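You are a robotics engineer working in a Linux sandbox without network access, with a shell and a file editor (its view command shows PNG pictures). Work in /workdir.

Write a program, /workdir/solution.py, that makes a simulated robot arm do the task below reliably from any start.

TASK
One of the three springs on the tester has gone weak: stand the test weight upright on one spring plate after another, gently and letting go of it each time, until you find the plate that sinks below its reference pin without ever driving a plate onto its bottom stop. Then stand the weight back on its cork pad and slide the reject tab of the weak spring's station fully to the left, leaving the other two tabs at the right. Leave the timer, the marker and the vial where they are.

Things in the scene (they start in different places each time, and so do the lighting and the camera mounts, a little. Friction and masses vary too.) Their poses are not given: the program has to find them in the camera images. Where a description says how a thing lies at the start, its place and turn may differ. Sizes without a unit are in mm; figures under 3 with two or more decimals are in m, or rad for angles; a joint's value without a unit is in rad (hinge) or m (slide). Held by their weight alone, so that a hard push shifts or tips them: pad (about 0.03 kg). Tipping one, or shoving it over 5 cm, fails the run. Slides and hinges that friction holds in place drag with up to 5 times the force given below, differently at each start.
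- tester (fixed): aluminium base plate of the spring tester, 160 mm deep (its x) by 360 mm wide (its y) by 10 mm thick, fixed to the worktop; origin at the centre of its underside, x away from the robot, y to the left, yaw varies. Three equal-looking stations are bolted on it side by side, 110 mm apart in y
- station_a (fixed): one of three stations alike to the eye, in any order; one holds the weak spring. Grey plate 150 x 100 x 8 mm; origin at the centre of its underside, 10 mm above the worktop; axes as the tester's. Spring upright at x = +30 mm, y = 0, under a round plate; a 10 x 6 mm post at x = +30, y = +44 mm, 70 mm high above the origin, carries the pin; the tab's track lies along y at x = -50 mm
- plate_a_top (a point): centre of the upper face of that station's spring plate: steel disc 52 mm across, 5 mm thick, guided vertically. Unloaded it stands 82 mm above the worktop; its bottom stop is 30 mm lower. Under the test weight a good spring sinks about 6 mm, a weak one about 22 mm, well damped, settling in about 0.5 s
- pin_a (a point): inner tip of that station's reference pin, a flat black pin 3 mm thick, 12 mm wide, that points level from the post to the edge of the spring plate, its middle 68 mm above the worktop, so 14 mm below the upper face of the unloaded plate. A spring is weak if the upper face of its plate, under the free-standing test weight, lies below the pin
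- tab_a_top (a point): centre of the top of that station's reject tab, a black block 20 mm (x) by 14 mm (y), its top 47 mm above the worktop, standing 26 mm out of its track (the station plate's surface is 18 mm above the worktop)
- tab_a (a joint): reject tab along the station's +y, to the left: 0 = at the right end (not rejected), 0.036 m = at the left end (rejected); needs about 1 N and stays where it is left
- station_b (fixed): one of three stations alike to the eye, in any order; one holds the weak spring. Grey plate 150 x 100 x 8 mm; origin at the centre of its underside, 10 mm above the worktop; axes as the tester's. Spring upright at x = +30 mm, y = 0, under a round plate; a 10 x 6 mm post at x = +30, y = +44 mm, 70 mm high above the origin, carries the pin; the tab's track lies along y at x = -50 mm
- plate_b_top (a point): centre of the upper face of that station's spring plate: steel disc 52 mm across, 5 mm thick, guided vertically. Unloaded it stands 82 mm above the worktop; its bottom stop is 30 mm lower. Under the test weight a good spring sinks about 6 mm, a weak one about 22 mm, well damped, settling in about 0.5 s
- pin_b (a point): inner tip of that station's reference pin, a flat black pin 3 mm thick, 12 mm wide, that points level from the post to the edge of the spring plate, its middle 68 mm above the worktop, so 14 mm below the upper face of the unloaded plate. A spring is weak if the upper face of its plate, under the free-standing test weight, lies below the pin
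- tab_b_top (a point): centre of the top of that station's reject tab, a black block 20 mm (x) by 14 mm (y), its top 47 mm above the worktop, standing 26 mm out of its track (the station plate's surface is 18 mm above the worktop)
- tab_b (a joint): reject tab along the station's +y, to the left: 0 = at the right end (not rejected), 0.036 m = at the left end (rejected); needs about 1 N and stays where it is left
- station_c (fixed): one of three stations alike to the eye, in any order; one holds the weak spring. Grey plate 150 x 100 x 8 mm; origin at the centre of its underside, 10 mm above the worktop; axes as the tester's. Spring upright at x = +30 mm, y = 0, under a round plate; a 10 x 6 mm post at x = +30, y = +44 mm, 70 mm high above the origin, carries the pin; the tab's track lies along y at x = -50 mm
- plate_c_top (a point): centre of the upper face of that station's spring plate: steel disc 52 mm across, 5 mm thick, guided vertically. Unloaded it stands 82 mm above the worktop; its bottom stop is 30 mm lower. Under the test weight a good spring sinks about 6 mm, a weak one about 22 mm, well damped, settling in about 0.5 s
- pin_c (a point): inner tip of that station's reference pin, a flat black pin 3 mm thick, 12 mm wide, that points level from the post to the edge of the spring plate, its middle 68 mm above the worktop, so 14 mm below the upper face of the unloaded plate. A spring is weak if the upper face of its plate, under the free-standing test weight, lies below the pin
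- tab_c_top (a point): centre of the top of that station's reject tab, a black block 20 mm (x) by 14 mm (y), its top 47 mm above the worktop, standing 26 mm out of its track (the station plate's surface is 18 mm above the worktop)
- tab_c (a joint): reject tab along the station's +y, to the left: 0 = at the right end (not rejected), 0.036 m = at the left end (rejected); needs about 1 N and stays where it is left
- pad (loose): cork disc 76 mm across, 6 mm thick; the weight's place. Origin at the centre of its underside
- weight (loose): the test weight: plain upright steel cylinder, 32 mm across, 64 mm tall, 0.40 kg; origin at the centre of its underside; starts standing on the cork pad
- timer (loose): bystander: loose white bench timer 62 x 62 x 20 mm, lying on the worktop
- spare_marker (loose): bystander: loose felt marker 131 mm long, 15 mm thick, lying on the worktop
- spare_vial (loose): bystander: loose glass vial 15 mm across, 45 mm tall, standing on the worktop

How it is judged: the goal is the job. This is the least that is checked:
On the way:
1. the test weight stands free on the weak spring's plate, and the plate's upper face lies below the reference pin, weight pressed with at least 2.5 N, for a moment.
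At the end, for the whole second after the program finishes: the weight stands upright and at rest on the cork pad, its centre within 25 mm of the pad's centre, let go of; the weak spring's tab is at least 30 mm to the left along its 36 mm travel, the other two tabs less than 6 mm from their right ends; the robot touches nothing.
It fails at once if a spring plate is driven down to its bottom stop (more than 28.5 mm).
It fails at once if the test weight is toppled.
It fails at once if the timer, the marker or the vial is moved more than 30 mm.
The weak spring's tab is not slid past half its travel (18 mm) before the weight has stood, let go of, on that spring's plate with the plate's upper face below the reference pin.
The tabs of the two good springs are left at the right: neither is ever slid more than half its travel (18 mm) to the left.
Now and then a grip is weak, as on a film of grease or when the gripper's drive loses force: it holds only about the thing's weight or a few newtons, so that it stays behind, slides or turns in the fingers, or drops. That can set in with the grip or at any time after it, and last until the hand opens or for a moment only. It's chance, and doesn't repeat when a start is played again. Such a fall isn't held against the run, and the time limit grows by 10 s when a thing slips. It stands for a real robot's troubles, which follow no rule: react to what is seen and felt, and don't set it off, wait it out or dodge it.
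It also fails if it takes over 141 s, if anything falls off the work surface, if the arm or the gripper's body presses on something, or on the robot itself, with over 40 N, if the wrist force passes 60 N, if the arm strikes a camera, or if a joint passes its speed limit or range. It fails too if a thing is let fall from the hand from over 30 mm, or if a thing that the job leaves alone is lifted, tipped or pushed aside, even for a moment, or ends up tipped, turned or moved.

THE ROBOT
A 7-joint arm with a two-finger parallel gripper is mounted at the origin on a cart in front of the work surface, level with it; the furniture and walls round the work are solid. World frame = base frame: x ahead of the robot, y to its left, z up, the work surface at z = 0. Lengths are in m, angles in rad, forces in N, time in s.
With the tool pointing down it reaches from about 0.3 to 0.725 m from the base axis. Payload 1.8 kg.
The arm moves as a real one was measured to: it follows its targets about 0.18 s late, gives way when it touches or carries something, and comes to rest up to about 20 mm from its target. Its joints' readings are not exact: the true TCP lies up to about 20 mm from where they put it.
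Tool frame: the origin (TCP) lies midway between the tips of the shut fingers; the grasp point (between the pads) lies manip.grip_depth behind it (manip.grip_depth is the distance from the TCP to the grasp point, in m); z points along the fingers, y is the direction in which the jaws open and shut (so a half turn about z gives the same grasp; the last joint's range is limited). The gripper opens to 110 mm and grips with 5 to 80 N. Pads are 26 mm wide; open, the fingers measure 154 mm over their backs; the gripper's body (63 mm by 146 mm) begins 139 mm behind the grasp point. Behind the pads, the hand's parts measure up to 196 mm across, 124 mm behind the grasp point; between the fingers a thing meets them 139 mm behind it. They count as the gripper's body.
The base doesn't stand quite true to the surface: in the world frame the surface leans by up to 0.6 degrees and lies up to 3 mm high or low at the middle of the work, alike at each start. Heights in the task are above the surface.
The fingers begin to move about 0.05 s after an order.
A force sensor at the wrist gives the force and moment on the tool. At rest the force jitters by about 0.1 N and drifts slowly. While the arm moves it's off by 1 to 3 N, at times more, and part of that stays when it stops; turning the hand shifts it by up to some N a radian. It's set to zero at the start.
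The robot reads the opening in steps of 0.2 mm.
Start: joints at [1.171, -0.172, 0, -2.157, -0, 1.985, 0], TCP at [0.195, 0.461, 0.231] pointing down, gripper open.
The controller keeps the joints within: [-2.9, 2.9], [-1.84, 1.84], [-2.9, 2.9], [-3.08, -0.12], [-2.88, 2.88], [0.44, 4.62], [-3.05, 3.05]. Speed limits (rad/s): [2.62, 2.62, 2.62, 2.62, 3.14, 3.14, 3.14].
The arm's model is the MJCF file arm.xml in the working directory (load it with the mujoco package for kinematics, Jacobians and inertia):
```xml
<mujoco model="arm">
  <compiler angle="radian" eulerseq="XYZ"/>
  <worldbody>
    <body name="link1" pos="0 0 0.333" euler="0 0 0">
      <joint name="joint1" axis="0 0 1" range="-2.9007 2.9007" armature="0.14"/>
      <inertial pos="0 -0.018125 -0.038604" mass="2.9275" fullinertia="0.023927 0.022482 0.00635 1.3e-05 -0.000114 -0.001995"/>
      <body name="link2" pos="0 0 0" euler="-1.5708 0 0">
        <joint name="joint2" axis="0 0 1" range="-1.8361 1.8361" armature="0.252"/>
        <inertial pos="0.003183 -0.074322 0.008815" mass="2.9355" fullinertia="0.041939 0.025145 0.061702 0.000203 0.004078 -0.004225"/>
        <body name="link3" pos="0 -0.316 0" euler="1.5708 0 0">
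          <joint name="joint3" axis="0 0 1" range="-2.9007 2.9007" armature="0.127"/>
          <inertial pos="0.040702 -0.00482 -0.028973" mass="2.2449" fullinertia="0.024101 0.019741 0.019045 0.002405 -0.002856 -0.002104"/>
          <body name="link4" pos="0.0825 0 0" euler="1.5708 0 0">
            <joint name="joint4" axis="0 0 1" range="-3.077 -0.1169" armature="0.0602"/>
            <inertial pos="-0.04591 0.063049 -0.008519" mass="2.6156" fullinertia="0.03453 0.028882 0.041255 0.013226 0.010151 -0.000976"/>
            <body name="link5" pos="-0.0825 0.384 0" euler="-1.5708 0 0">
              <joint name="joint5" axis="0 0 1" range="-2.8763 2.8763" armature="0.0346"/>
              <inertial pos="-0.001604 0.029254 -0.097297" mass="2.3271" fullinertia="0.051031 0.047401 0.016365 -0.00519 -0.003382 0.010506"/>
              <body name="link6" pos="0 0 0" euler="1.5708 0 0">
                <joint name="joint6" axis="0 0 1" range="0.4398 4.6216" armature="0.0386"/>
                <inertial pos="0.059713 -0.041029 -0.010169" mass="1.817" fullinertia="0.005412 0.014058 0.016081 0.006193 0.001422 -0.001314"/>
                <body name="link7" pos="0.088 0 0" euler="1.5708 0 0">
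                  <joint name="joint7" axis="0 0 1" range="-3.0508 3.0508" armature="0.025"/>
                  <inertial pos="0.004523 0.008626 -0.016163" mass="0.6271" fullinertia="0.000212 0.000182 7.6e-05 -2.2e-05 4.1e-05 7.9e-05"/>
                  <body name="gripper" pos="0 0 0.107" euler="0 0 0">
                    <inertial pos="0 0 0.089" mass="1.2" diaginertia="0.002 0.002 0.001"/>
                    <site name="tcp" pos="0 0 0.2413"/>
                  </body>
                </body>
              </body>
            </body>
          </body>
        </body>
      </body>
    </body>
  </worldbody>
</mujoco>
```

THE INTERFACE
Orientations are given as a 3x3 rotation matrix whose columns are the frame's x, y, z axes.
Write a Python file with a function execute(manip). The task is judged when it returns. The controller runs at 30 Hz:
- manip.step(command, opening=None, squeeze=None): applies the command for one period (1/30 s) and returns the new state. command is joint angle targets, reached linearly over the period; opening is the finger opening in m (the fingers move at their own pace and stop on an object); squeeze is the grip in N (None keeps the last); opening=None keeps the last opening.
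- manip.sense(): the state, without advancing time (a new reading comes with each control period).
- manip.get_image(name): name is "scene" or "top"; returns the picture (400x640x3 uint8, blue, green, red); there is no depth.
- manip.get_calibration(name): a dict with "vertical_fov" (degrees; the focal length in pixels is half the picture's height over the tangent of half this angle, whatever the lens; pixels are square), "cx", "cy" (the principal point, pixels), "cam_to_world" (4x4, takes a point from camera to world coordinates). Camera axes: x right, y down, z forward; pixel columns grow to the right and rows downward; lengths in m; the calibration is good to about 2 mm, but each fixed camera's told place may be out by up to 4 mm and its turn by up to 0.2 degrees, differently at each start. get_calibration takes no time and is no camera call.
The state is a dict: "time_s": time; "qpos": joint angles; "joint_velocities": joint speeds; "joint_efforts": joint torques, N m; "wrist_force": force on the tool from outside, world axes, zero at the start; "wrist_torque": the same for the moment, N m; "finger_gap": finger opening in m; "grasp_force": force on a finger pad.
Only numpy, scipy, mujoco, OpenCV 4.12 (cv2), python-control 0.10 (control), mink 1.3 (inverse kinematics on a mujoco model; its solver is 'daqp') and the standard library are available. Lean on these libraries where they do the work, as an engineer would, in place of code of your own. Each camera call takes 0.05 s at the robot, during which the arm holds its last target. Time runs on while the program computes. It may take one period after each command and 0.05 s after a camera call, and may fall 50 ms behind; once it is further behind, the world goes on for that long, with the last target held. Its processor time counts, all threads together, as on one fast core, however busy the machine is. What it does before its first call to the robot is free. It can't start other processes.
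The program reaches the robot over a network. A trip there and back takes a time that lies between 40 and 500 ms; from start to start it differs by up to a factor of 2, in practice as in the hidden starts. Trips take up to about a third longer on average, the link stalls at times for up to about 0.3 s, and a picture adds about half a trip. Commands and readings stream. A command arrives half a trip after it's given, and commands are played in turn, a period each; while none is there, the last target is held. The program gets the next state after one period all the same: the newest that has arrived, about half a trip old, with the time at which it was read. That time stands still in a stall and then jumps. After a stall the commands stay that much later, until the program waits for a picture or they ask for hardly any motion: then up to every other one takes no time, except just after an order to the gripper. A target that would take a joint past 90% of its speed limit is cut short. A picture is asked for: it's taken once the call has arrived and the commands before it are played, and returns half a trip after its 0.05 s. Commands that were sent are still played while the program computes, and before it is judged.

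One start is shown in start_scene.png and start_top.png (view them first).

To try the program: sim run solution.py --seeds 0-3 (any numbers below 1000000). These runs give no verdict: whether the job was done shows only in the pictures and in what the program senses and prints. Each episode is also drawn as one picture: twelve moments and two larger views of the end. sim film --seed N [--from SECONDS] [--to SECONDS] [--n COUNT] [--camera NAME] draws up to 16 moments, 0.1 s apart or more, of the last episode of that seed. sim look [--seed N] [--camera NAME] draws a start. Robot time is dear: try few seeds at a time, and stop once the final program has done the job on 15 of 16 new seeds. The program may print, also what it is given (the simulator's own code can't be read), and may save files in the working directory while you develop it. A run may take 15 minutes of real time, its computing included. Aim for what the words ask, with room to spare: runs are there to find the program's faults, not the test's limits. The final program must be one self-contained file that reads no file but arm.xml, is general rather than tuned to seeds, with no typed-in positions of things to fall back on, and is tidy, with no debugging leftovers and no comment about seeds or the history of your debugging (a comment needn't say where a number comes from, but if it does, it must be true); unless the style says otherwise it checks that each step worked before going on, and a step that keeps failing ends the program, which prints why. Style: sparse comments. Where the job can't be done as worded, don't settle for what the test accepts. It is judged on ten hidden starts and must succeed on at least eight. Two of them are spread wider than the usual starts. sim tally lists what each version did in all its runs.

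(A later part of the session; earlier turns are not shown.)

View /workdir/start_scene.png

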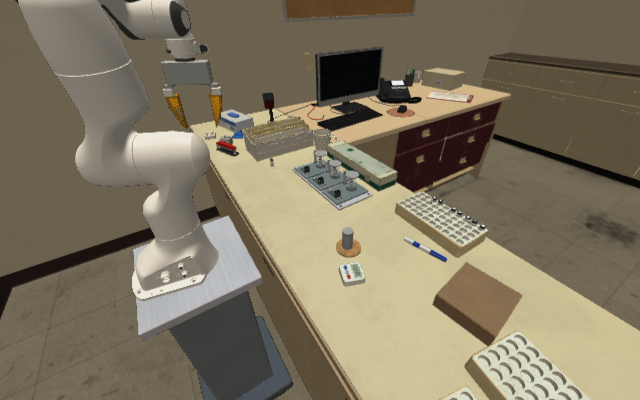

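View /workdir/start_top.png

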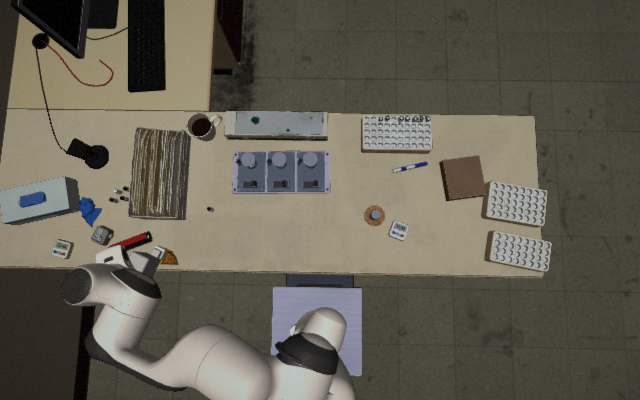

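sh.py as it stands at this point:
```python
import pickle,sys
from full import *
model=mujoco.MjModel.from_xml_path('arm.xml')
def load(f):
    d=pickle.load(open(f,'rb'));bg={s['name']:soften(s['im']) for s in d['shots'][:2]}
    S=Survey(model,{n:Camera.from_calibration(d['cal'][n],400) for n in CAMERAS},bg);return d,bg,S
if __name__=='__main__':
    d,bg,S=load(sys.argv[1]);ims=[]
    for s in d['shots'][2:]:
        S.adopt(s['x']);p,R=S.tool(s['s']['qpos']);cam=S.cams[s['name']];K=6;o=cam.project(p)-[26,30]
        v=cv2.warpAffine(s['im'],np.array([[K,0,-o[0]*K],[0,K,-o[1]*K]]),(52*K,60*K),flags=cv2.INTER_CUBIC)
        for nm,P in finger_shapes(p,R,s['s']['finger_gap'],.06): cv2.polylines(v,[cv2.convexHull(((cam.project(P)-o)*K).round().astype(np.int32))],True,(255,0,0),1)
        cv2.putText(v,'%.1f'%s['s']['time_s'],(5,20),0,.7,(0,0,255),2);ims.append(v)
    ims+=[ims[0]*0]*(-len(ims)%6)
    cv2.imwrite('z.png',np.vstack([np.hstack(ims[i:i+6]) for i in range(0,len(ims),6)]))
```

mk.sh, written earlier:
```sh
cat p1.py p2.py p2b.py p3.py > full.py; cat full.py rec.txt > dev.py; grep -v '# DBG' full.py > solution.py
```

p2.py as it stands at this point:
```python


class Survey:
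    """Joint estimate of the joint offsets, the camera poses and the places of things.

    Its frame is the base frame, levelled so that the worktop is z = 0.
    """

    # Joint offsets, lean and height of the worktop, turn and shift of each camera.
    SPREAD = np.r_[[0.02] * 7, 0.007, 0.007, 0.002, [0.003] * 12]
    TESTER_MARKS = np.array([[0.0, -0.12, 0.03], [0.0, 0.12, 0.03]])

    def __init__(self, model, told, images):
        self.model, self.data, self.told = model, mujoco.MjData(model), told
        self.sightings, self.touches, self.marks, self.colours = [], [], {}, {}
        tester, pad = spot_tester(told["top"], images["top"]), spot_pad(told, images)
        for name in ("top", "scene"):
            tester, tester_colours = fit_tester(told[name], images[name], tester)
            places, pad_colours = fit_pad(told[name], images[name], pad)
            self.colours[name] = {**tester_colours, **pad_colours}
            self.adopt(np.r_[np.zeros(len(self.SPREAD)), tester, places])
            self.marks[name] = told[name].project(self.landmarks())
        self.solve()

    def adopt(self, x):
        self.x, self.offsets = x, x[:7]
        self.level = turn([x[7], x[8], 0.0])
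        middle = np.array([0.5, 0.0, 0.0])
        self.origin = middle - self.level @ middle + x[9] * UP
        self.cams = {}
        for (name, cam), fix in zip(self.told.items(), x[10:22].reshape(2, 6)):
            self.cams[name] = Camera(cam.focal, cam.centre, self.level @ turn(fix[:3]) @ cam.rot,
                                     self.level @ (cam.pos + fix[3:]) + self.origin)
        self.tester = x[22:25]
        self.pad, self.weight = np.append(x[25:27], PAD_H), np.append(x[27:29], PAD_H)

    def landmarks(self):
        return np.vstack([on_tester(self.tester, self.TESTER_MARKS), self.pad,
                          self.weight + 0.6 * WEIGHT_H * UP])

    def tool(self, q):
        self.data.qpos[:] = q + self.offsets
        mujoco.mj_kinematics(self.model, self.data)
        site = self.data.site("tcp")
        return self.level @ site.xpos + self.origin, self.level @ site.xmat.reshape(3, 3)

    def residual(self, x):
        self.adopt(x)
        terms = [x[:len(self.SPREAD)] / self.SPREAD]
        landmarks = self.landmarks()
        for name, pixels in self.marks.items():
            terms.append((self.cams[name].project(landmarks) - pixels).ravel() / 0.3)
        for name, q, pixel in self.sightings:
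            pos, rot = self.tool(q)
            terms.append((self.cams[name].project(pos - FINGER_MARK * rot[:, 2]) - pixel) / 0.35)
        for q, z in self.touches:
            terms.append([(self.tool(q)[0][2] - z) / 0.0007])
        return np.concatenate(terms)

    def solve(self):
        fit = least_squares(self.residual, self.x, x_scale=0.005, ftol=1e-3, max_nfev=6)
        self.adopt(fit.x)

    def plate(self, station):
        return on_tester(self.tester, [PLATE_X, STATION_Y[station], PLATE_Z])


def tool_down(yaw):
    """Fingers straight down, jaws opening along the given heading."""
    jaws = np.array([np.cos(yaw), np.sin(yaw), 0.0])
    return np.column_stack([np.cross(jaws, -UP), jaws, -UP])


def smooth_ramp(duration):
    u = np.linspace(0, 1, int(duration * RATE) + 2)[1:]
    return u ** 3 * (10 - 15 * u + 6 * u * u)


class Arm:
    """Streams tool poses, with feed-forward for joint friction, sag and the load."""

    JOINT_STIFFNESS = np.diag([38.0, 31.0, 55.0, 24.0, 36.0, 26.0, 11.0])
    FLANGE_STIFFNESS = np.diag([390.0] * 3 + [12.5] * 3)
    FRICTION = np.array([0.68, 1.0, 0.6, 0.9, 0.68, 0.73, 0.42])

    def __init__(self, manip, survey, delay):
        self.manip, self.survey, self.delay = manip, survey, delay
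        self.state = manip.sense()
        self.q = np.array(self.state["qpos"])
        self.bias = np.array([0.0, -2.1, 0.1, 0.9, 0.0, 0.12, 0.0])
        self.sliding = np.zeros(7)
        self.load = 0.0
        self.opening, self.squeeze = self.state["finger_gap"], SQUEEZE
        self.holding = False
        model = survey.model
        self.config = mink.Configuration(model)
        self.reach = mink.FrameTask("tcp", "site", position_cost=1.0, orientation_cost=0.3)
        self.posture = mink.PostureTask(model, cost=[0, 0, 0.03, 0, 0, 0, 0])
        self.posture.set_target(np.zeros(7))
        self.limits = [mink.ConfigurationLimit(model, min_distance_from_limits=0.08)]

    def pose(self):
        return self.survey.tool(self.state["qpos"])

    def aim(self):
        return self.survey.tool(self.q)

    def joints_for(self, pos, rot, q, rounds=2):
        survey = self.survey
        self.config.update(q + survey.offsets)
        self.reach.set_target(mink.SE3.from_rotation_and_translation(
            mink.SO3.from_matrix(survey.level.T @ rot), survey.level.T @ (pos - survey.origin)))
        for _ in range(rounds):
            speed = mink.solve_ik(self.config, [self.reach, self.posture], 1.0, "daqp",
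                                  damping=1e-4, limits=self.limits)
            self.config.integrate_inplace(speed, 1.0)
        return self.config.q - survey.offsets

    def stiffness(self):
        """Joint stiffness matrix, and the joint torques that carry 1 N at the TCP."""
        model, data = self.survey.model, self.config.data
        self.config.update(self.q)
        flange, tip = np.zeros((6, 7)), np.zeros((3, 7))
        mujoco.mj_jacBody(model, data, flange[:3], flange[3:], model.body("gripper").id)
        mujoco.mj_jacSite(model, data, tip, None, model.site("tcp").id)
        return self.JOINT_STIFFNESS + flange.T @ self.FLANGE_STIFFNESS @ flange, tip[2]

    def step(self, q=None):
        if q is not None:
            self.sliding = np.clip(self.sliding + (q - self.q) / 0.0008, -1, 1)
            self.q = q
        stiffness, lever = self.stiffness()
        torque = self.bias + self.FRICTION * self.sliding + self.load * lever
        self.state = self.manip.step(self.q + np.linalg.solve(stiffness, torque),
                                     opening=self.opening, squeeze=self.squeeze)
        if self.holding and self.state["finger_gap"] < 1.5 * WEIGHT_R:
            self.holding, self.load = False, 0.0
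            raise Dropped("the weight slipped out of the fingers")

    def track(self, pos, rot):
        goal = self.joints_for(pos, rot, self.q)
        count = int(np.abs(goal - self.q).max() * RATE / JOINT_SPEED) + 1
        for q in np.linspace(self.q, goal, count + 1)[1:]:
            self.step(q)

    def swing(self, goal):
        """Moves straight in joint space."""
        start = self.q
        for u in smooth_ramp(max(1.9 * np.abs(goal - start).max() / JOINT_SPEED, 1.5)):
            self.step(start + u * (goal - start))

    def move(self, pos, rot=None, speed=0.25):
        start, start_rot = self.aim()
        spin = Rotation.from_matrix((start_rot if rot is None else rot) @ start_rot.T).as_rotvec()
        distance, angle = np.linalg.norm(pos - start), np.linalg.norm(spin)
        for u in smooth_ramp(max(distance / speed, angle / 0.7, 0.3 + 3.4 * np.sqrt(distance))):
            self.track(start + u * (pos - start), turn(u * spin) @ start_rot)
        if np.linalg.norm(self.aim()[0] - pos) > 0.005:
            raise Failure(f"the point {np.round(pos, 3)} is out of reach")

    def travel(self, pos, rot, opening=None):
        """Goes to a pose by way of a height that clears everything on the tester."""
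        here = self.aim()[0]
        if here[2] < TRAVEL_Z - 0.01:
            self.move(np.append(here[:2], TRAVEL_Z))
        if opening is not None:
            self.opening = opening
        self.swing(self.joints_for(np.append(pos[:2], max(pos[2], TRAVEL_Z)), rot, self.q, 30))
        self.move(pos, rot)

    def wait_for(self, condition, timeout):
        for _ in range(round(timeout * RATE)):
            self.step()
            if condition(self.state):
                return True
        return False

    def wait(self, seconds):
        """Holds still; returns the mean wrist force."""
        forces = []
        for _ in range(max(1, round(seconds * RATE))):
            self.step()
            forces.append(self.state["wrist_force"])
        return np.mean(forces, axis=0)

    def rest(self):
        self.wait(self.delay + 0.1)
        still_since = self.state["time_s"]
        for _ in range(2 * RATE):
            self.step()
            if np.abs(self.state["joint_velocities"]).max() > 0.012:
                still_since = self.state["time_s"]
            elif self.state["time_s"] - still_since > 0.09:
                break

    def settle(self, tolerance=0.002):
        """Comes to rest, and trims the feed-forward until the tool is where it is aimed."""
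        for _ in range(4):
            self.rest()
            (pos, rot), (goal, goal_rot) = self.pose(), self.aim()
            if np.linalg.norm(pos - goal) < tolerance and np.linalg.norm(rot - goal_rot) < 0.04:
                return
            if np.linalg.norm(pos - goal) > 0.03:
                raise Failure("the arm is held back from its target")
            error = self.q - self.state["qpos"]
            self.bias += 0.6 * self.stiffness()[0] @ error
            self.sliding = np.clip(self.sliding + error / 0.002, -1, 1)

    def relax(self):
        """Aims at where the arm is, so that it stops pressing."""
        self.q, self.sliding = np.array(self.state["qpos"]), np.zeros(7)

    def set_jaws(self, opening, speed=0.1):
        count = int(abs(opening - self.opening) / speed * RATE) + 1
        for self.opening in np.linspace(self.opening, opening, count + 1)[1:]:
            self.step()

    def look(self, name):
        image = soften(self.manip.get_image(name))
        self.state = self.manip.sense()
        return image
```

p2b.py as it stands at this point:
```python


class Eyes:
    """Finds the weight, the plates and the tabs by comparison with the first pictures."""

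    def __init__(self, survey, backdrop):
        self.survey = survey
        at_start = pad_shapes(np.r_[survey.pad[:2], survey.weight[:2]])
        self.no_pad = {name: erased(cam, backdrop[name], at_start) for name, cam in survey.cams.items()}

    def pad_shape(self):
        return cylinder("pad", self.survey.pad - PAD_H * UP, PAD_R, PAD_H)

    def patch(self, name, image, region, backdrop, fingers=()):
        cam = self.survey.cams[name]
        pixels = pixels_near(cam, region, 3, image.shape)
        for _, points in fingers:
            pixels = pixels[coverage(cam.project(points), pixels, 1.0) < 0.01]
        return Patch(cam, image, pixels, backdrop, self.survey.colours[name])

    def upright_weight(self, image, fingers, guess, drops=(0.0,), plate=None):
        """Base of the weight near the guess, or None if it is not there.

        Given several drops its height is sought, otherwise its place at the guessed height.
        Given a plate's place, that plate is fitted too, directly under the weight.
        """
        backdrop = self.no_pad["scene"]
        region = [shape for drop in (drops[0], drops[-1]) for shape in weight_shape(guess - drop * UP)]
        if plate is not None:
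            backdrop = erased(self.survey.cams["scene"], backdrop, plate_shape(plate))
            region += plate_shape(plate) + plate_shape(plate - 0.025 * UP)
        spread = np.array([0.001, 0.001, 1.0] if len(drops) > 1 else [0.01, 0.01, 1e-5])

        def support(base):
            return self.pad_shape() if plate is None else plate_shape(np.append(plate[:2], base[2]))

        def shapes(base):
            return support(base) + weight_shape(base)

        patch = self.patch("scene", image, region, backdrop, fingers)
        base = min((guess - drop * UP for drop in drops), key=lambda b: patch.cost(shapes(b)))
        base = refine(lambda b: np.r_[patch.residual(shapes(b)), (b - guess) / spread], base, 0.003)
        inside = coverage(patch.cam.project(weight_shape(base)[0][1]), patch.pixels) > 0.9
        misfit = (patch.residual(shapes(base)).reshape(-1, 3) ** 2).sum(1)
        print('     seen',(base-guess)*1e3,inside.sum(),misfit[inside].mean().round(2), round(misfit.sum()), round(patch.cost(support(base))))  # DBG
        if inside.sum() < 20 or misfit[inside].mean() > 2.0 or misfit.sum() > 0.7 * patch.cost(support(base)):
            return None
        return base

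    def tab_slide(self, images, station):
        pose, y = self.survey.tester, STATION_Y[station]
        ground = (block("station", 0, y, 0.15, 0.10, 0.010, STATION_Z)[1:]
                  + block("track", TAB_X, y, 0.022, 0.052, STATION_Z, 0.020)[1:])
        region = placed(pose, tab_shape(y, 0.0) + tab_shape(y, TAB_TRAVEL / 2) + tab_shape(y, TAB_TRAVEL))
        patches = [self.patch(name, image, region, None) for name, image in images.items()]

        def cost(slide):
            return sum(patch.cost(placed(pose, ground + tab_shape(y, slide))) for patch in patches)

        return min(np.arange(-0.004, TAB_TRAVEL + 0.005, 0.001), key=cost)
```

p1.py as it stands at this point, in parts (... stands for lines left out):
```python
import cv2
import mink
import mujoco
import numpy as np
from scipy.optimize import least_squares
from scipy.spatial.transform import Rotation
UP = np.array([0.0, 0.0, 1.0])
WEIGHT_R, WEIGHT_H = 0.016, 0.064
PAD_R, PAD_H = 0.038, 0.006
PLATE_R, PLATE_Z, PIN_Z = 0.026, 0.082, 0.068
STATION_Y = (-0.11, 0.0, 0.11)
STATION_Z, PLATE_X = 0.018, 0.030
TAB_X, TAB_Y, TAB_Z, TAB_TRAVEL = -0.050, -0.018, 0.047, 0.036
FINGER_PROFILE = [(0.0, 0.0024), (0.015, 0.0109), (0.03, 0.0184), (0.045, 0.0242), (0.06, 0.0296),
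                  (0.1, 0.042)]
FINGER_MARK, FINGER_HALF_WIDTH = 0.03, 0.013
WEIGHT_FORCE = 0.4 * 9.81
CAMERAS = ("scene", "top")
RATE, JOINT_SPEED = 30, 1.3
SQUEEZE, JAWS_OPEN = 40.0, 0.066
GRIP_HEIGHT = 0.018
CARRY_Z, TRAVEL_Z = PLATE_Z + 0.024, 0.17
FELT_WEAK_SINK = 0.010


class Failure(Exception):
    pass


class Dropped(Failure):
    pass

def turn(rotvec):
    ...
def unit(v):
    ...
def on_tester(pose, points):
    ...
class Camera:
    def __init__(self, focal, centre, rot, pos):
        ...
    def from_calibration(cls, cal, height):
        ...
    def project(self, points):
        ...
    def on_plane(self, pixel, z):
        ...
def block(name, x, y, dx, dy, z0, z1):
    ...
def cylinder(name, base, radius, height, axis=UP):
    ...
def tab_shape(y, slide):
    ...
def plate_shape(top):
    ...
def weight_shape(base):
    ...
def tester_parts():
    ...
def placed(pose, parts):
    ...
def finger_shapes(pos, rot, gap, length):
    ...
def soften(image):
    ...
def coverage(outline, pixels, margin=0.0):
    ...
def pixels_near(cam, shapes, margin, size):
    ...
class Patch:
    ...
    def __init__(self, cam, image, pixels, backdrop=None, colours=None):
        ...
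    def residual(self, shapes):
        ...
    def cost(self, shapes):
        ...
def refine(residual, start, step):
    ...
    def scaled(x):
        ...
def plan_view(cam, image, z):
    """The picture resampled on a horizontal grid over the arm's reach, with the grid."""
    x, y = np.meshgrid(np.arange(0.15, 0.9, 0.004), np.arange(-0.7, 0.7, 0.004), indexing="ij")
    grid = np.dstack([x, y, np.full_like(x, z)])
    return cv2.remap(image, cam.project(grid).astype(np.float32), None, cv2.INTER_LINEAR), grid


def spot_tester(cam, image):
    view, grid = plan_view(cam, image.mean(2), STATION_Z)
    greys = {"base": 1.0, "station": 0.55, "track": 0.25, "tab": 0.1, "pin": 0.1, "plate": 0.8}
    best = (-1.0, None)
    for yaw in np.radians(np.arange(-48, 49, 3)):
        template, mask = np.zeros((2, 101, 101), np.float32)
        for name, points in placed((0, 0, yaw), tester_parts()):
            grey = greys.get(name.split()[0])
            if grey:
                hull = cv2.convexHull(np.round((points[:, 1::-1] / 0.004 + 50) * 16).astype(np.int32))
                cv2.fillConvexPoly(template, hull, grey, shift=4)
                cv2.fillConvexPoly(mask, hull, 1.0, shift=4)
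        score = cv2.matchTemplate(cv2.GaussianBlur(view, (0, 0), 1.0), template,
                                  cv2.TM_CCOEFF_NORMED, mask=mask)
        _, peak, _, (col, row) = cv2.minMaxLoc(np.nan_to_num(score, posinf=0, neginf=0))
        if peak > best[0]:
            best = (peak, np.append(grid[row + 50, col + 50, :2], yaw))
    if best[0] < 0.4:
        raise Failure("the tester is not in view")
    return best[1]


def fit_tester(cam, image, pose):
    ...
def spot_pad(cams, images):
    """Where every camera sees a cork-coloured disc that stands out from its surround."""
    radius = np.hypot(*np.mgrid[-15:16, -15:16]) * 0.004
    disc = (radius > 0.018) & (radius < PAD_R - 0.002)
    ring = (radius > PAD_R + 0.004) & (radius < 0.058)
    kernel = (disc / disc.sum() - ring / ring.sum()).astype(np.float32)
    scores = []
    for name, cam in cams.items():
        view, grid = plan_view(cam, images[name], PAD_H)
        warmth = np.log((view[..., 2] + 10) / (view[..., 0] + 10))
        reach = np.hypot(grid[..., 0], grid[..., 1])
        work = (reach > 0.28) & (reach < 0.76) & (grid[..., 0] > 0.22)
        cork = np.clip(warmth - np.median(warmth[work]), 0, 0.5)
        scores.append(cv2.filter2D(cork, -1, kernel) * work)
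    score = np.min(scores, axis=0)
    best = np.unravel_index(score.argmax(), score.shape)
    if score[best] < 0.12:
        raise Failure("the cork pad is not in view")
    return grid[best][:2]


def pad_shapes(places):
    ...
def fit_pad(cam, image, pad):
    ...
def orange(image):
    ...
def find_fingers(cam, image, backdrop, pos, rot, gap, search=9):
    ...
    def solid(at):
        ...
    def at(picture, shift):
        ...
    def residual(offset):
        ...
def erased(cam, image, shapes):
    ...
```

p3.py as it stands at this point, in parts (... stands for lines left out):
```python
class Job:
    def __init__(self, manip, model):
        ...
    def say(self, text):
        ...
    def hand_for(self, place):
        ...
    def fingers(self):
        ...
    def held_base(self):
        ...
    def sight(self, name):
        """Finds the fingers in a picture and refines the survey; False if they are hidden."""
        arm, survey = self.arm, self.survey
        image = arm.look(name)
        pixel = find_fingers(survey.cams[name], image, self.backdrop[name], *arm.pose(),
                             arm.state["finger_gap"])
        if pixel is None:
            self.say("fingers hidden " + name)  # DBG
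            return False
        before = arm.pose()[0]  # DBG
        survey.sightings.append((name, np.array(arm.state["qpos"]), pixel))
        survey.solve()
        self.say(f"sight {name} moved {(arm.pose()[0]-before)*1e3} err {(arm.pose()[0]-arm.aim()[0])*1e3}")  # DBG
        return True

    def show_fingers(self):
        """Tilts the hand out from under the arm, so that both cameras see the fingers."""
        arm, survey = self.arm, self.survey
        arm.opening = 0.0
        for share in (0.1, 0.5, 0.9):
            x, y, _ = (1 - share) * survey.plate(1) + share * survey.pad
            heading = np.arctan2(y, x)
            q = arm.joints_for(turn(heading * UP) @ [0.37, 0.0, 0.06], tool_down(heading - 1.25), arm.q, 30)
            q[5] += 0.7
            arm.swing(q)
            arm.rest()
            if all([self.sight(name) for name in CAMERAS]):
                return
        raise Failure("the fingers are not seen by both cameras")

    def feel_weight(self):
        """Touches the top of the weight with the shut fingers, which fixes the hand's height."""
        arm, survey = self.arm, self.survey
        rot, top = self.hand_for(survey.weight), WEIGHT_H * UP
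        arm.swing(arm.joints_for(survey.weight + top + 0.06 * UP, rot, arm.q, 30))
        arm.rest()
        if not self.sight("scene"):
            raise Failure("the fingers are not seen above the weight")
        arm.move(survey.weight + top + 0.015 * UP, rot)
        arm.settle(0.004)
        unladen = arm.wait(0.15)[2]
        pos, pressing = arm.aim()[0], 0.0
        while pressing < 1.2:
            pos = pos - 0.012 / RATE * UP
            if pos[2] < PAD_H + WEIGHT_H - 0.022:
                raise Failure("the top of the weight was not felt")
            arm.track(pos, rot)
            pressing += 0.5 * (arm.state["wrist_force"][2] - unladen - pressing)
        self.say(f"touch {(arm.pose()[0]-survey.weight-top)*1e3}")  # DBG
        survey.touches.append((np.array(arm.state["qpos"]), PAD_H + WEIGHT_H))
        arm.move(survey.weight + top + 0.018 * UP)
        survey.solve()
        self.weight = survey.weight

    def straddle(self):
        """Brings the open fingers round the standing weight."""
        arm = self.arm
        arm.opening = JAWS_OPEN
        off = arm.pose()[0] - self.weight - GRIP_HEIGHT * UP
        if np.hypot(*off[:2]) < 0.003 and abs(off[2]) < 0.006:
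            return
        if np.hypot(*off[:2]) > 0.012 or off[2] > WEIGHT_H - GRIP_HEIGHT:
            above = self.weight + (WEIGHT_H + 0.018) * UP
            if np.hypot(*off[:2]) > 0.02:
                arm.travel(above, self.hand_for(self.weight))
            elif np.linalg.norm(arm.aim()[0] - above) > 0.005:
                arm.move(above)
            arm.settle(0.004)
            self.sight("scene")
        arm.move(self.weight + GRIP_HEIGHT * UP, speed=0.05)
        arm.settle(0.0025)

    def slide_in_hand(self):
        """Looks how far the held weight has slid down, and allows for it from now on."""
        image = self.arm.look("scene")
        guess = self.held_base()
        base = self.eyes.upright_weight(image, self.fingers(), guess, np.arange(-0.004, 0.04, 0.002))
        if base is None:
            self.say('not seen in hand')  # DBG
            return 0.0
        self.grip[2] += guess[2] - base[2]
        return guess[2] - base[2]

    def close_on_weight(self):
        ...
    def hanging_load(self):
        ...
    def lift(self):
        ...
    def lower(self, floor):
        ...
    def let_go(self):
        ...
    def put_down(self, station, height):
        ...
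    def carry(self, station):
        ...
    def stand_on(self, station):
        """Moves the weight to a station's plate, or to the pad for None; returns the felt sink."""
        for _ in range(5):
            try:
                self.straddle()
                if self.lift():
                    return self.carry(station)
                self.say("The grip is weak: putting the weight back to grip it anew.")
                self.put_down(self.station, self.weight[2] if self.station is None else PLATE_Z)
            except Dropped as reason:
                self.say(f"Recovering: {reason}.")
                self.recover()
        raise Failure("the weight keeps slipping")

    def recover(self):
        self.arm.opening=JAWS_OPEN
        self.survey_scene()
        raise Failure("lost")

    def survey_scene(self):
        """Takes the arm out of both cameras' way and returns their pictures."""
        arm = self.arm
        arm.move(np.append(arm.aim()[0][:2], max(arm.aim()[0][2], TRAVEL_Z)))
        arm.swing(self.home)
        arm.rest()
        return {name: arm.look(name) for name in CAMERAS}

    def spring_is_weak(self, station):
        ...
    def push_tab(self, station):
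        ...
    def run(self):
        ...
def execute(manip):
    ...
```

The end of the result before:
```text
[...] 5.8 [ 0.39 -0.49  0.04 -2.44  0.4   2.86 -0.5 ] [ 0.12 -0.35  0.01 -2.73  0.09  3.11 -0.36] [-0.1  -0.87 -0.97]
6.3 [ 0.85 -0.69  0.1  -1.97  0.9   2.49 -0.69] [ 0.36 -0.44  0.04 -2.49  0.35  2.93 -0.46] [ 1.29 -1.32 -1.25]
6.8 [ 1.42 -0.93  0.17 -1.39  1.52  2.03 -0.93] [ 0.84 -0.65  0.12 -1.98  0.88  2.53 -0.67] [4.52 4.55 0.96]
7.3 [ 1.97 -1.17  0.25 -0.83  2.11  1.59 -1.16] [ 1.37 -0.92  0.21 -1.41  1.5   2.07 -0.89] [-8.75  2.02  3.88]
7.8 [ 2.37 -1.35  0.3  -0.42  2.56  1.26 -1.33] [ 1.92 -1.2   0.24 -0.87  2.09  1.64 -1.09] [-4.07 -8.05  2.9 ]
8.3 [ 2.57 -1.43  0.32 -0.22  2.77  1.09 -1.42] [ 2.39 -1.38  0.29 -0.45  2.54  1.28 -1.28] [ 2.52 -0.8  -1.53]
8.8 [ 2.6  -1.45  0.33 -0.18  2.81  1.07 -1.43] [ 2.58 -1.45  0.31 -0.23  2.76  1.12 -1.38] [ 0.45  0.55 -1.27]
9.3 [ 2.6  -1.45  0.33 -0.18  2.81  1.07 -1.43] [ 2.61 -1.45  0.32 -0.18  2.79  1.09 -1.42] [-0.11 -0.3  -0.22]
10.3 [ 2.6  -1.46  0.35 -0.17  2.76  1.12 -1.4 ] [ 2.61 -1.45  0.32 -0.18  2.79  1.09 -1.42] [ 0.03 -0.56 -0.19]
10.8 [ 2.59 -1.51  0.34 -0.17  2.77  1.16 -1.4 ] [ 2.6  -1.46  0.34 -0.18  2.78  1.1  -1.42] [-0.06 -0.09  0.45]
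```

```bash
cd /workdir; python - <<'E'
s=open('p2.py').read()
s=s.replace('''        self.limits = [mink.ConfigurationLimit(model, min_distance_from_limits=0.08)]
''','''        strides = {model.joint(i).name: 0.25 for i in range(model.njnt)}
        self.limits = [mink.ConfigurationLimit(model, min_distance_from_limits=0.08),
                       mink.VelocityLimit(model, strides)]
''')
s=s.replace('''    def stiffness(self):''','''    def posture_for(self, pos, rot):
        """Elbow-up joint angles for a pose, or None if it is out of reach."""
        heading = np.arctan2(pos[1], pos[0])
        roll = (np.arctan2(rot[1, 0], rot[0, 0]) - heading + np.pi) % (2 * np.pi) - np.pi
        q = self.joints_for(pos, rot, np.array([heading, 0.2, 0, -2.1, 0, 2.3, np.clip(-roll, -2.8, 2.8)]), 14)
        reached, reached_rot = self.survey.tool(q)
        if np.linalg.norm(reached - pos) < 0.003 and np.linalg.norm(reached_rot - rot) < 0.03:
            return q
        return None

    def stiffness(self):''')
s=s.replace('''        start = self.q
        for u in smooth''','''        if goal is None:
            raise Failure("a pose is out of reach")
        start = self.q
        for u in smooth''')
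s=s.replace('''        self.swing(self.joints_for(np.append(pos[:2], max(pos[2], TRAVEL_Z)), rot, self.q, 30))
        self.move(pos, rot)''','''        self.swing(self.posture_for(np.append(pos[:2], max(pos[2], TRAVEL_Z)), rot))
        self.move(pos, rot)''')
s=s.replace('''    def travel(self, pos, rot, opening=None):
        """Goes to a pose by way of a height that clears everything on the tester."""
        here = self.aim()[0]
        if here[2] < TRAVEL_Z - 0.01:
            self.move(np.append(here[:2], TRAVEL_Z))
''','''    def rise(self):
        here = self.aim()[0]
        if here[2] < TRAVEL_Z - 0.01:
            self.move(np.append(here[:2], TRAVEL_Z))

    def travel(self, pos, rot, opening=None):
        """Goes to a pose by way of a height that clears everything on the tester."""
        self.rise()
''')
open('p2.py','w').write(s)

s=open('p2b.py').read()
s=s.replace('''        self.survey = survey
''','''        self.survey, self.backdrop = survey, backdrop
''')
s=s.replace('''    def tab_slide''','''    def find_weight(self, images):
        """Centre and axis of the weight, wherever it has come to rest."""
        cams, empty, change = self.survey.cams, {}, {}
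        for name, cam in cams.items():
            empty[name] = painted(cam, self.no_pad[name], self.pad_shape(), self.survey.colours[name])
            difference = np.minimum(np.linalg.norm(images[name] - empty[name], axis=2), 40)
            change[name] = cv2.GaussianBlur(difference, (0, 0), 2.5)
        peaks = []
        for z in np.arange(0.016, 0.12, 0.01):
            (scene, grid), (top, _) = (plan_view(cams[name], change[name], z) for name in CAMERAS)
            score = scene * top * within_reach(grid)
            peaks.append((score.max(), grid[np.unravel_index(score.argmax(), score.shape)]))
        spot = max(peaks, key=lambda peak: peak[0])[1]
        region = cylinder("region", spot - 0.045 * UP, 0.055, 0.09)
        patches = [Patch(cam, images[name], pixels_near(cam, region, 1, images[name].shape), empty[name])
                   for name, cam in cams.items()]

        def residual(centre, axis):
            terms = []
            for patch in patches:
                facing = axis * np.sign(axis @ (patch.cam.pos - centre))
                terms.append(patch.residual(
                    cylinder("weight", centre - facing * WEIGHT_H / 2, WEIGHT_R, WEIGHT_H, facing)))
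            return np.concatenate(terms)

        def fitted(axis):
            across = np.linalg.svd(axis[None])[2][1:]
            x = refine(lambda x: residual(x[:3], unit(axis + x[3:] @ across)), np.r_[spot, 0, 0],
                       np.array([0.003] * 3 + [0.1] * 2))
            return x[:3], unit(axis + x[3:] @ across)

        def cost(pose):
            return (residual(*pose) ** 2).sum()

        lying = min((turn(yaw * UP)[:, 0] for yaw in np.arange(0, np.pi, 0.3)), key=lambda a: cost((spot, a)))
        pose = min(fitted(UP), fitted(lying), key=cost)
        absent = cost((spot + UP / 2, UP))
        print('     found',spot,pose[0]*1e3,pose[1],round(cost(pose)),round(absent))  # DBG
        if cost(pose) > 0.7 * absent:
            raise Failure("the weight cannot be found")
        return pose

    def relief(self):
        """Heights on the plan grid; whatever is not plain worktop counts as clutter."""
        survey = self.survey
        view, grid = plan_view(survey.cams["top"], self.no_pad["top"], 0.01)
        shade = np.log(view + 10)
        shade -= np.median(shade[within_reach(grid)], axis=0)
        odd = (np.abs(shade.mean(2)) > 0.25) | (np.ptp(shade, axis=2) > 0.16)
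        heights = cv2.morphologyEx(odd.astype(np.float32), cv2.MORPH_OPEN, np.ones((2, 2))) * CLUTTER_Z
        rim = block("rim", 0, 0, 0.19, 0.39, 0, 0)[1:]
        parts = placed(survey.tester, rim + tester_parts()) + self.pad_shape()
        for _, points in sorted(parts, key=lambda part: part[1][:, 2].max()):
            cells = np.round(plan_cells(points)[:, ::-1]).astype(np.int32)
            cv2.fillConvexPoly(heights, cv2.convexHull(cells), points[:, 2].max())
        return heights

    def tab_slide''')
open('p2b.py','w').write(s)

s=open('p1.py').read()
s=s.replace('''    x, y = np.meshgrid(np.arange(0.15, 0.9, 0.004), np.arange(-0.7, 0.7, 0.004), indexing="ij")
''','''    x, y = np.meshgrid(*[np.arange(lo, hi, CELL) for lo, hi in zip(PLAN_MIN, PLAN_MAX)], indexing="ij")
''')
s=s.replace('''def spot_tester''','''def plan_cells(points):
    return (points[..., :2] - PLAN_MIN) / CELL


def within_reach(grid):
    reach = np.hypot(grid[..., 0], grid[..., 1])
    return (reach > 0.28) & (reach < 0.76) & (grid[..., 0] > 0.22)


def spot_tester''')
s=s.replace('''        reach = np.hypot(grid[..., 0], grid[..., 1])
        work = (reach > 0.28) & (reach < 0.76) & (grid[..., 0] > 0.22)
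''','''        work = within_reach(grid)
''').replace("/ 0.004 + 50","/ CELL + 50").replace("-15:16]) * 0.004","-15:16]) * CELL")
s=s.replace("FELT_WEAK_SINK = 0.010\n","FELT_WEAK_SINK = 0.010\nCLUTTER_Z = 0.05\nPLAN_MIN, PLAN_MAX, CELL = (0.15, -0.7), (0.9, 0.7), 0.004\n")
s+='''

def painted(cam, image, shapes, colours):
    image = image.copy()
    pixels = pixels_near(cam, shapes, 2, image.shape)
    u, v = pixels.T
    for name, points in shapes:
        image[v, u] += coverage(cam.project(points), pixels)[:, None] * (colours[name] - image[v, u])
    return image


def height_at(relief, points):
    cells = np.clip(np.round(plan_cells(points)).astype(int), 0, np.array(relief.shape) - 1)
    return relief[cells[..., 0], cells[..., 1]]


def clearance(relief, pos, rot, gap):
    """Least height of the hand above the relief."""
    points = [[x, side * (gap / 2 + share * (np.interp(d, *zip(*FINGER_PROFILE)) + 0.003)), -d]
              for d in np.arange(0, 0.11, 0.008) for x in (-0.015, 0, 0.015)
              for side in (-1, 1) for share in (0, 0.5, 1)]
    points += [[x, y, -d] for d in (0.14, 0.19, 0.24, 0.30) for x in (-0.045, 0.045)
               for y in np.linspace(-0.1, 0.1, 7)]
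    points = pos + np.array(points) @ rot.T
    return (points[:, 2] - height_at(relief, points)).min()
'''
open('p1.py','w').write(s)

s=open('p3.py').read()
s=s.replace('''            q = arm.joints_for(turn(heading * UP) @ [0.37, 0.0, 0.06], tool_down(heading - 1.25), arm.q, 30)
            q[5] += 0.7
            arm.swing(q)
''','''            arm.swing(np.array([heading, -0.32, 0.0, -2.79, 0.0, 3.17, -0.33]))
''').replace('''            heading = np.arctan2(y, x)
            arm.swing(np.array([heading,''','''            arm.swing(np.array([np.arctan2(y, x),''')
s=s.replace("arm.swing(arm.joints_for(survey.weight + top + 0.06 * UP, rot, arm.q, 30))","arm.swing(arm.posture_for(survey.weight + top + 0.06 * UP, rot))")
s=s.replace("        arm.move(np.append(arm.aim()[0][:2], max(arm.aim()[0][2], TRAVEL_Z)))\n","        arm.rise()\n")
a=s.index("    def straddle");b=s.index("    def slide_in_hand")
s=s[:a]+'''    def come_over(self, rot):
        """Brings the open fingers over the standing weight and looks at both."""
        arm = self.arm
        arm.travel(self.weight + (WEIGHT_H + 0.018) * UP, rot, JAWS_OPEN)
        arm.settle(0.004)
        self.sight("scene")

    def straddle(self):
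        """Brings the open fingers round the standing weight, from around it or above it."""
        arm = self.arm
        off = arm.pose()[0] - self.weight - GRIP_HEIGHT * UP
        if np.hypot(*off[:2]) > 0.003 or abs(off[2]) > 0.006:
            arm.move(self.weight + GRIP_HEIGHT * UP, speed=0.05)
            arm.settle(0.0025)

'''+s[b:]
s=s.replace("Brings the open fingers over the standing weight and looks at both.","Brings the open fingers over the standing weight.")
s=s.replace('''        survey.solve()
        self.weight = survey.weight
''','''        survey.solve()
        self.weight = survey.weight
        arm.opening = JAWS_OPEN
        arm.settle(0.004)
        self.sight("scene")
''')
a=s.index("    def recover");b=s.index("    def survey_scene")
s=s[:a]+'''    def recover(self, lost_at):
        """Finds the dropped weight, stands it up if need be, and brings the fingers over it."""
        survey, relief = self.survey, self.eyes.relief()
        for _ in range(4):
            centre, axis = self.eyes.find_weight(self.survey_scene())
            if abs(axis[2]) > 0.8:
                break
            # It has most likely fallen away from where its foot came down.
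            foot = axis if axis @ ((lost_at - centre) * [1, 1, 0]) > 0 else -axis
            try:
                if self.stand_up(centre, foot, relief):
                    return
            except Dropped as reason:
                self.say(f"Recovering: {reason}.")
            lost_at = self.arm.pose()[0]
        else:
            raise Failure("the weight could not be stood up again")
        self.weight = centre - WEIGHT_H / 2 * UP
        self.station = next((station for station in range(3) if
                             np.linalg.norm(self.weight - survey.plate(station)) < 0.035), None)
        usual, grasp = self.hand_for(self.weight), self.weight + GRIP_HEIGHT * UP
        hands = [turn(yaw * UP) @ usual for yaw in (0.0, 0.4, -0.4, 0.8, -0.8, -1.2, 1.2, -1.6)]
        rot = max(hands, key=lambda rot: min(clearance(relief, grasp, rot, JAWS_OPEN), 0.005))
        if clearance(relief, grasp, rot, JAWS_OPEN) < 0:
            raise Failure("there is no room for the fingers round the weight")
        self.come_over(rot)

    def plan_stand_up(self, centre, foot, relief):
        """A slanted grasp of the lying weight, and the hand's turn that stands it on the pad.

        Where there is no room for that, an upright grasp that lays it on the pad instead.
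        """
        arm, pad = self.arm, self.survey.pad
        down = unit(foot[2] * foot - UP)
        for slant, gap in itertools.product((0.8, 0.6, 0.4, 0.0), (0.058, 0.044)):
            for end, side in itertools.product((foot, -foot), (1, -1)):
                along, jaws = np.cos(slant) * down + np.sin(slant) * end, side * np.cross(end, down)
                rot = np.column_stack([np.cross(jaws, along), jaws, along])
                pos = centre + (WEIGHT_R - 0.005 - FINGER_HALF_WIDTH * np.sin(slant)) * down
                if clearance(relief, pos, rot, gap) < -0.001:
                    continue
                grasp, over = (arm.posture_for(p, rot) for p in (pos, np.append(pos[:2], TRAVEL_Z)))
                if grasp is None or over is None or np.abs(grasp - over).max() > 0.9 or abs(over[6]) > 2.4:
                    continue
                lowest, reach = (end, WEIGHT_H / 2) if slant else (down, WEIGHT_R)
                grip = rot.T @ (centre + reach * lowest - pos)
                upended = Rotation.align_vectors([-UP], [lowest])[0].as_matrix() @ rot
                options = []
                for yaw in np.arange(0, 2 * np.pi, np.pi / 4):
                    final = turn(yaw * UP) @ upended
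                    at = pad - final @ grip
                    if clearance(relief, at, final, JAWS_OPEN) > (0.012 if slant else 0.0):
                        low, high = (arm.posture_for(p, final) for p in (at, np.append(at[:2], TRAVEL_Z)))
                        if low is not None and high is not None and np.abs(low - high).max() < 0.9:
                            dip = min(self.survey.tool(q)[0][2] for q in np.linspace(over, high, 8))
                            if dip > TRAVEL_Z - 0.03:
                                options.append((np.linalg.norm(high - over), final))
                if options:
                    self.say(f"plan slant {slant} gap {gap} same end {end @ foot:.0f} over {over} n {len(options)}")  # DBG
                    return pos, rot, gap, grip, min(options, key=lambda option: option[0])[1], slant > 0
        raise Failure("the lying weight cannot be reached")

    def stand_up(self, centre, foot, relief):
        """Takes the lying weight to the pad; True if it stands there, the fingers over it."""
        arm, pad = self.arm, self.survey.pad
        ground = float(height_at(relief, centre))
        if abs(centre[2] - WEIGHT_R - ground) < 0.006 and abs(foot[2]) < 0.1:
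            centre, foot = np.append(centre[:2], ground + WEIGHT_R), unit(foot * [1, 1, 0])
        pos, rot, gap, self.grip, final, upended = self.plan_stand_up(centre, foot, relief)
        arm.travel(pos + 0.045 * UP, rot, gap)
        arm.settle(0.003)
        self.sight("scene")
        arm.move(pos, rot)
        arm.settle()
        self.close_on_weight()
        arm.travel(pad + 0.025 * UP - final @ self.grip, final)
        arm.settle(0.003)
        self.unladen = arm.wait(0.2)[2] + WEIGHT_FORCE
        self.lower(PAD_H - 0.012)
        self.weight, self.station = np.append(self.held_base()[:2], PAD_H), None
        self.let_go()
        if not upended:
            return False
        self.come_over(self.hand_for(self.weight))
        base = self.eyes.upright_weight(arm.look("scene"), self.fingers(), self.weight)
        if base is None:
            return False
        self.weight = base
        return True

'''+s[b:]
s=s.replace("                self.recover()\n","                self.recover(self.arm.pose()[0])\n")
open('p3.py','w').write(s)
s=open('p1.py').read()
s="import itertools\n\n"+s
open('p1.py','w').write(s)
E
sh mk.sh
cat > t6.py <<'E'
from sh import *
import glob,time
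np.set_printoptions(precision=2,suppress=True)
ims=[]
for f in sorted(glob.glob('data/r_*')):
    d,bg,S=load(f);E=Eyes(S,bg);rel=E.relief();ims.append(np.clip(rel*3000,0,255)[::-1,::-1])
    if len(d['shots'])>9:
        t=time.process_time();E.find_weight({s['name']:soften(s['im']) for s in d['shots'][-2:]});print(S.pad*1e3,time.process_time()-t)
cv2.imwrite('z.png',cv2.resize(np.vstack([np.hstack(ims[:2]),np.hstack(ims[2:4])]),None,fx=2,fy=2))
class Mp:
    def sense(s): return d['log'][0][2]
J=Job.__new__(Job);J.survey=S;J.arm=Arm(Mp(),S,.2);J.say=lambda t:print('  ',t)
bad=0
for r in np.arange(.3,.73,.03):
  for h in np.arange(-1,1,.25):
    for y in (-1.1,-.5,0,.5):
      for z in (.02,.17):
        if J.arm.posture_for(np.array([r*np.cos(h),r*np.sin(h),z]),tool_down(y)) is None: bad+=1;print(r,h,y,z)
print('bad',bad)
rng=np.random.default_rng(0)
for i in range(16):
    c=S.pad+(S.plate(1)-S.pad)*rng.uniform(.1,1)+rng.normal(0,.03,3);c[2]=height_at(rel,c)+.016
    if c[2]>.04: continue
    t=time.process_time();a=turn(UP*rng.uniform(0,6.3))[:,0];print(c,a)
    try:J.plan_stand_up(c,a,rel)
    except Failure as e:print('  ',e)
    print('  ',time.process_time()-t)
E
OMP_NUM_THREADS=1 python t6.py
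```

View /workdir/z.png

```text
     found [ 0.46 -0.28  0.04] [ 461.02 -283.19   37.15] [ 0.   -0.01  1.  ] 827 4025
[ 461.81 -284.44    6.  ] 0.15929553200000002
     found [ 0.53 -0.28  0.05] [ 535.02 -276.38   37.97] [-0.01  0.    1.  ] 628 3249
[ 536.53 -276.53    6.  ] 0.20595798999999992
     found [ 0.47 -0.25  0.05] [ 467.21 -248.38   38.28] [-0.01  0.    1.  ] 553 3155
[ 468.02 -250.15    6.  ] 0.1646893030000003
     found [ 0.47 -0.32  0.05] [ 475.61 -314.87   38.38] [-0.03 -0.01  1.  ] 846 4063
[ 477.45 -313.67    6.  ] 0.15912120999999946
0.3 -1.0 -1.1 0.02
0.3 -1.0 -0.5 0.02
0.3 -1.0 0 0.02
0.3 -1.0 0.5 0.02
0.3 -0.75 -1.1 0.02
0.3 -0.75 -0.5 0.02
0.3 -0.75 0 0.02
0.3 -0.75 0.5 0.02
0.3 -0.5 -1.1 0.02
0.3 -0.5 -0.5 0.02
0.3 -0.5 0 0.02
0.3 -0.5 0.5 0.02
0.3 -0.25 -1.1 0.02
0.3 -0.25 -0.5 0.02
0.3 -0.25 0 0.02
0.3 -0.25 0.5 0.02
0.3 0.0 -1.1 0.02
0.3 0.0 -0.5 0.02
0.3 0.0 0 0.02
0.3 0.0 0.5 0.02
0.3 0.25 -1.1 0.02
0.3 0.25 -0.5 0.02
0.3 0.25 0 0.02
0.3 0.25 0.5 0.02
0.3 0.5 -1.1 0.02
0.3 0.5 -0.5 0.02
0.3 0.5 0 0.02
0.3 0.5 0.5 0.02
0.3 0.75 -1.1 0.02
0.3 0.75 -0.5 0.02
0.3 0.75 0 0.02
0.3 0.75 0.5 0.02
0.3899999999999999 -1.0 0.5 0.02
0.4199999999999999 -1.0 0.5 0.02
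0.44999999999999984 -1.0 0.5 0.02
0.4799999999999998 -1.0 0.5 0.02
0.4799999999999998 -1.0 0.5 0.17
0.5099999999999998 -1.0 0.5 0.02
0.5099999999999998 -1.0 0.5 0.17
0.5399999999999998 -1.0 0.5 0.17
0.5699999999999997 -1.0 0.5 0.17
0.5999999999999996 -1.0 0.5 0.17
0.6299999999999997 -1.0 0.5 0.17
bad 43
[ 0.55 -0.04  0.03] [ 0.4  -0.92  0.  ]
   the lying weight cannot be reached
   0.03031580100000042
[0.62 0.07 0.03] [ 0.92 -0.38  0.  ]
   the lying weight cannot be reached
   0.029976541999999995
[ 0.57 -0.07  0.03] [-0.12 -0.99  0.  ]
   the lying weight cannot be reached
   0.029617370999999615
[ 0.49 -0.22  0.02] [-0.89  0.46  0.  ]
   plan slant 0.6 gap 0.058 same end 1 over [-0.44  0.72  0.   -1.08  0.02  1.2   0.04] n 4
   0.11671773499999993
[ 0.53 -0.29  0.02] [-0.74 -0.67  0.  ]
   plan slant 0.8 gap 0.058 same end -1 over [-0.86  0.21  0.   -2.05  0.91  2.01  1.02] n 3
   0.03314242300000014
[ 0.51 -0.17  0.02] [-0.58 -0.82  0.  ]
   plan slant 0.8 gap 0.058 same end -1 over [-0.75  0.07 -0.   -2.23  0.88  1.97  0.94] n 3
   0.033313192999999686
[ 0.55 -0.04  0.03] [-0.99 -0.17  0.  ]
   plan slant 0.8 gap 0.058 same end -1 over [-0.01 -0.27 -0.   -2.66  1.84  3.01  1.18] n 4
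   0.032305781999999894
[ 0.5  -0.17  0.02] [-0.63  0.78  0.  ]
   plan slant 0.8 gap 0.058 same end 1 over [-0.53  0.88  0.   -0.9   0.3   1.03  0.42] n 4
   0.030091151999999788
[ 0.52 -0.1   0.03] [0.86 0.5  0.  ]
   the lying weight cannot be reached
   0.02984681099999964
[ 0.46 -0.24  0.02] [ 0.3  -0.95  0.  ]
   plan slant 0.8 gap 0.058 same end 1 over [-0.17 -0.28  0.   -2.65 -1.2   2.39 -1.12] n 4
   0.03049685099999966
[ 0.49 -0.21  0.02] [0.84 0.54 0.  ]
   plan slant 0.8 gap 0.058 same end 1 over [-0.78 -0.12 -0.   -2.47  1.07  2.22  1.05] n 3
   0.028666110999999717
[ 0.56 -0.08  0.03] [ 0.94 -0.34  0.  ]
   the lying weight cannot be reached
   0.028208660999999857
[ 0.46 -0.15  0.02] [-0.93  0.36  0.  ]
   plan slant 0.8 gap 0.058 same end 1 over [-0.33  0.78  0.   -1.07  0.03  1.04  0.04] n 6
   0.031204011999999892
[0.64 0.01 0.03] [-0.97  0.24  0.  ]
   plan slant 0.4 gap 0.058 same end 1 over [-0.03  1.02  0.   -0.52  0.09  1.15  0.23] n 2
   0.03590768400000055
[ WARN:0@4.299] global loadsave.cpp:1063 imwrite_ Unsupported depth image for selected encoder is fallbacked to CV_8U.
```

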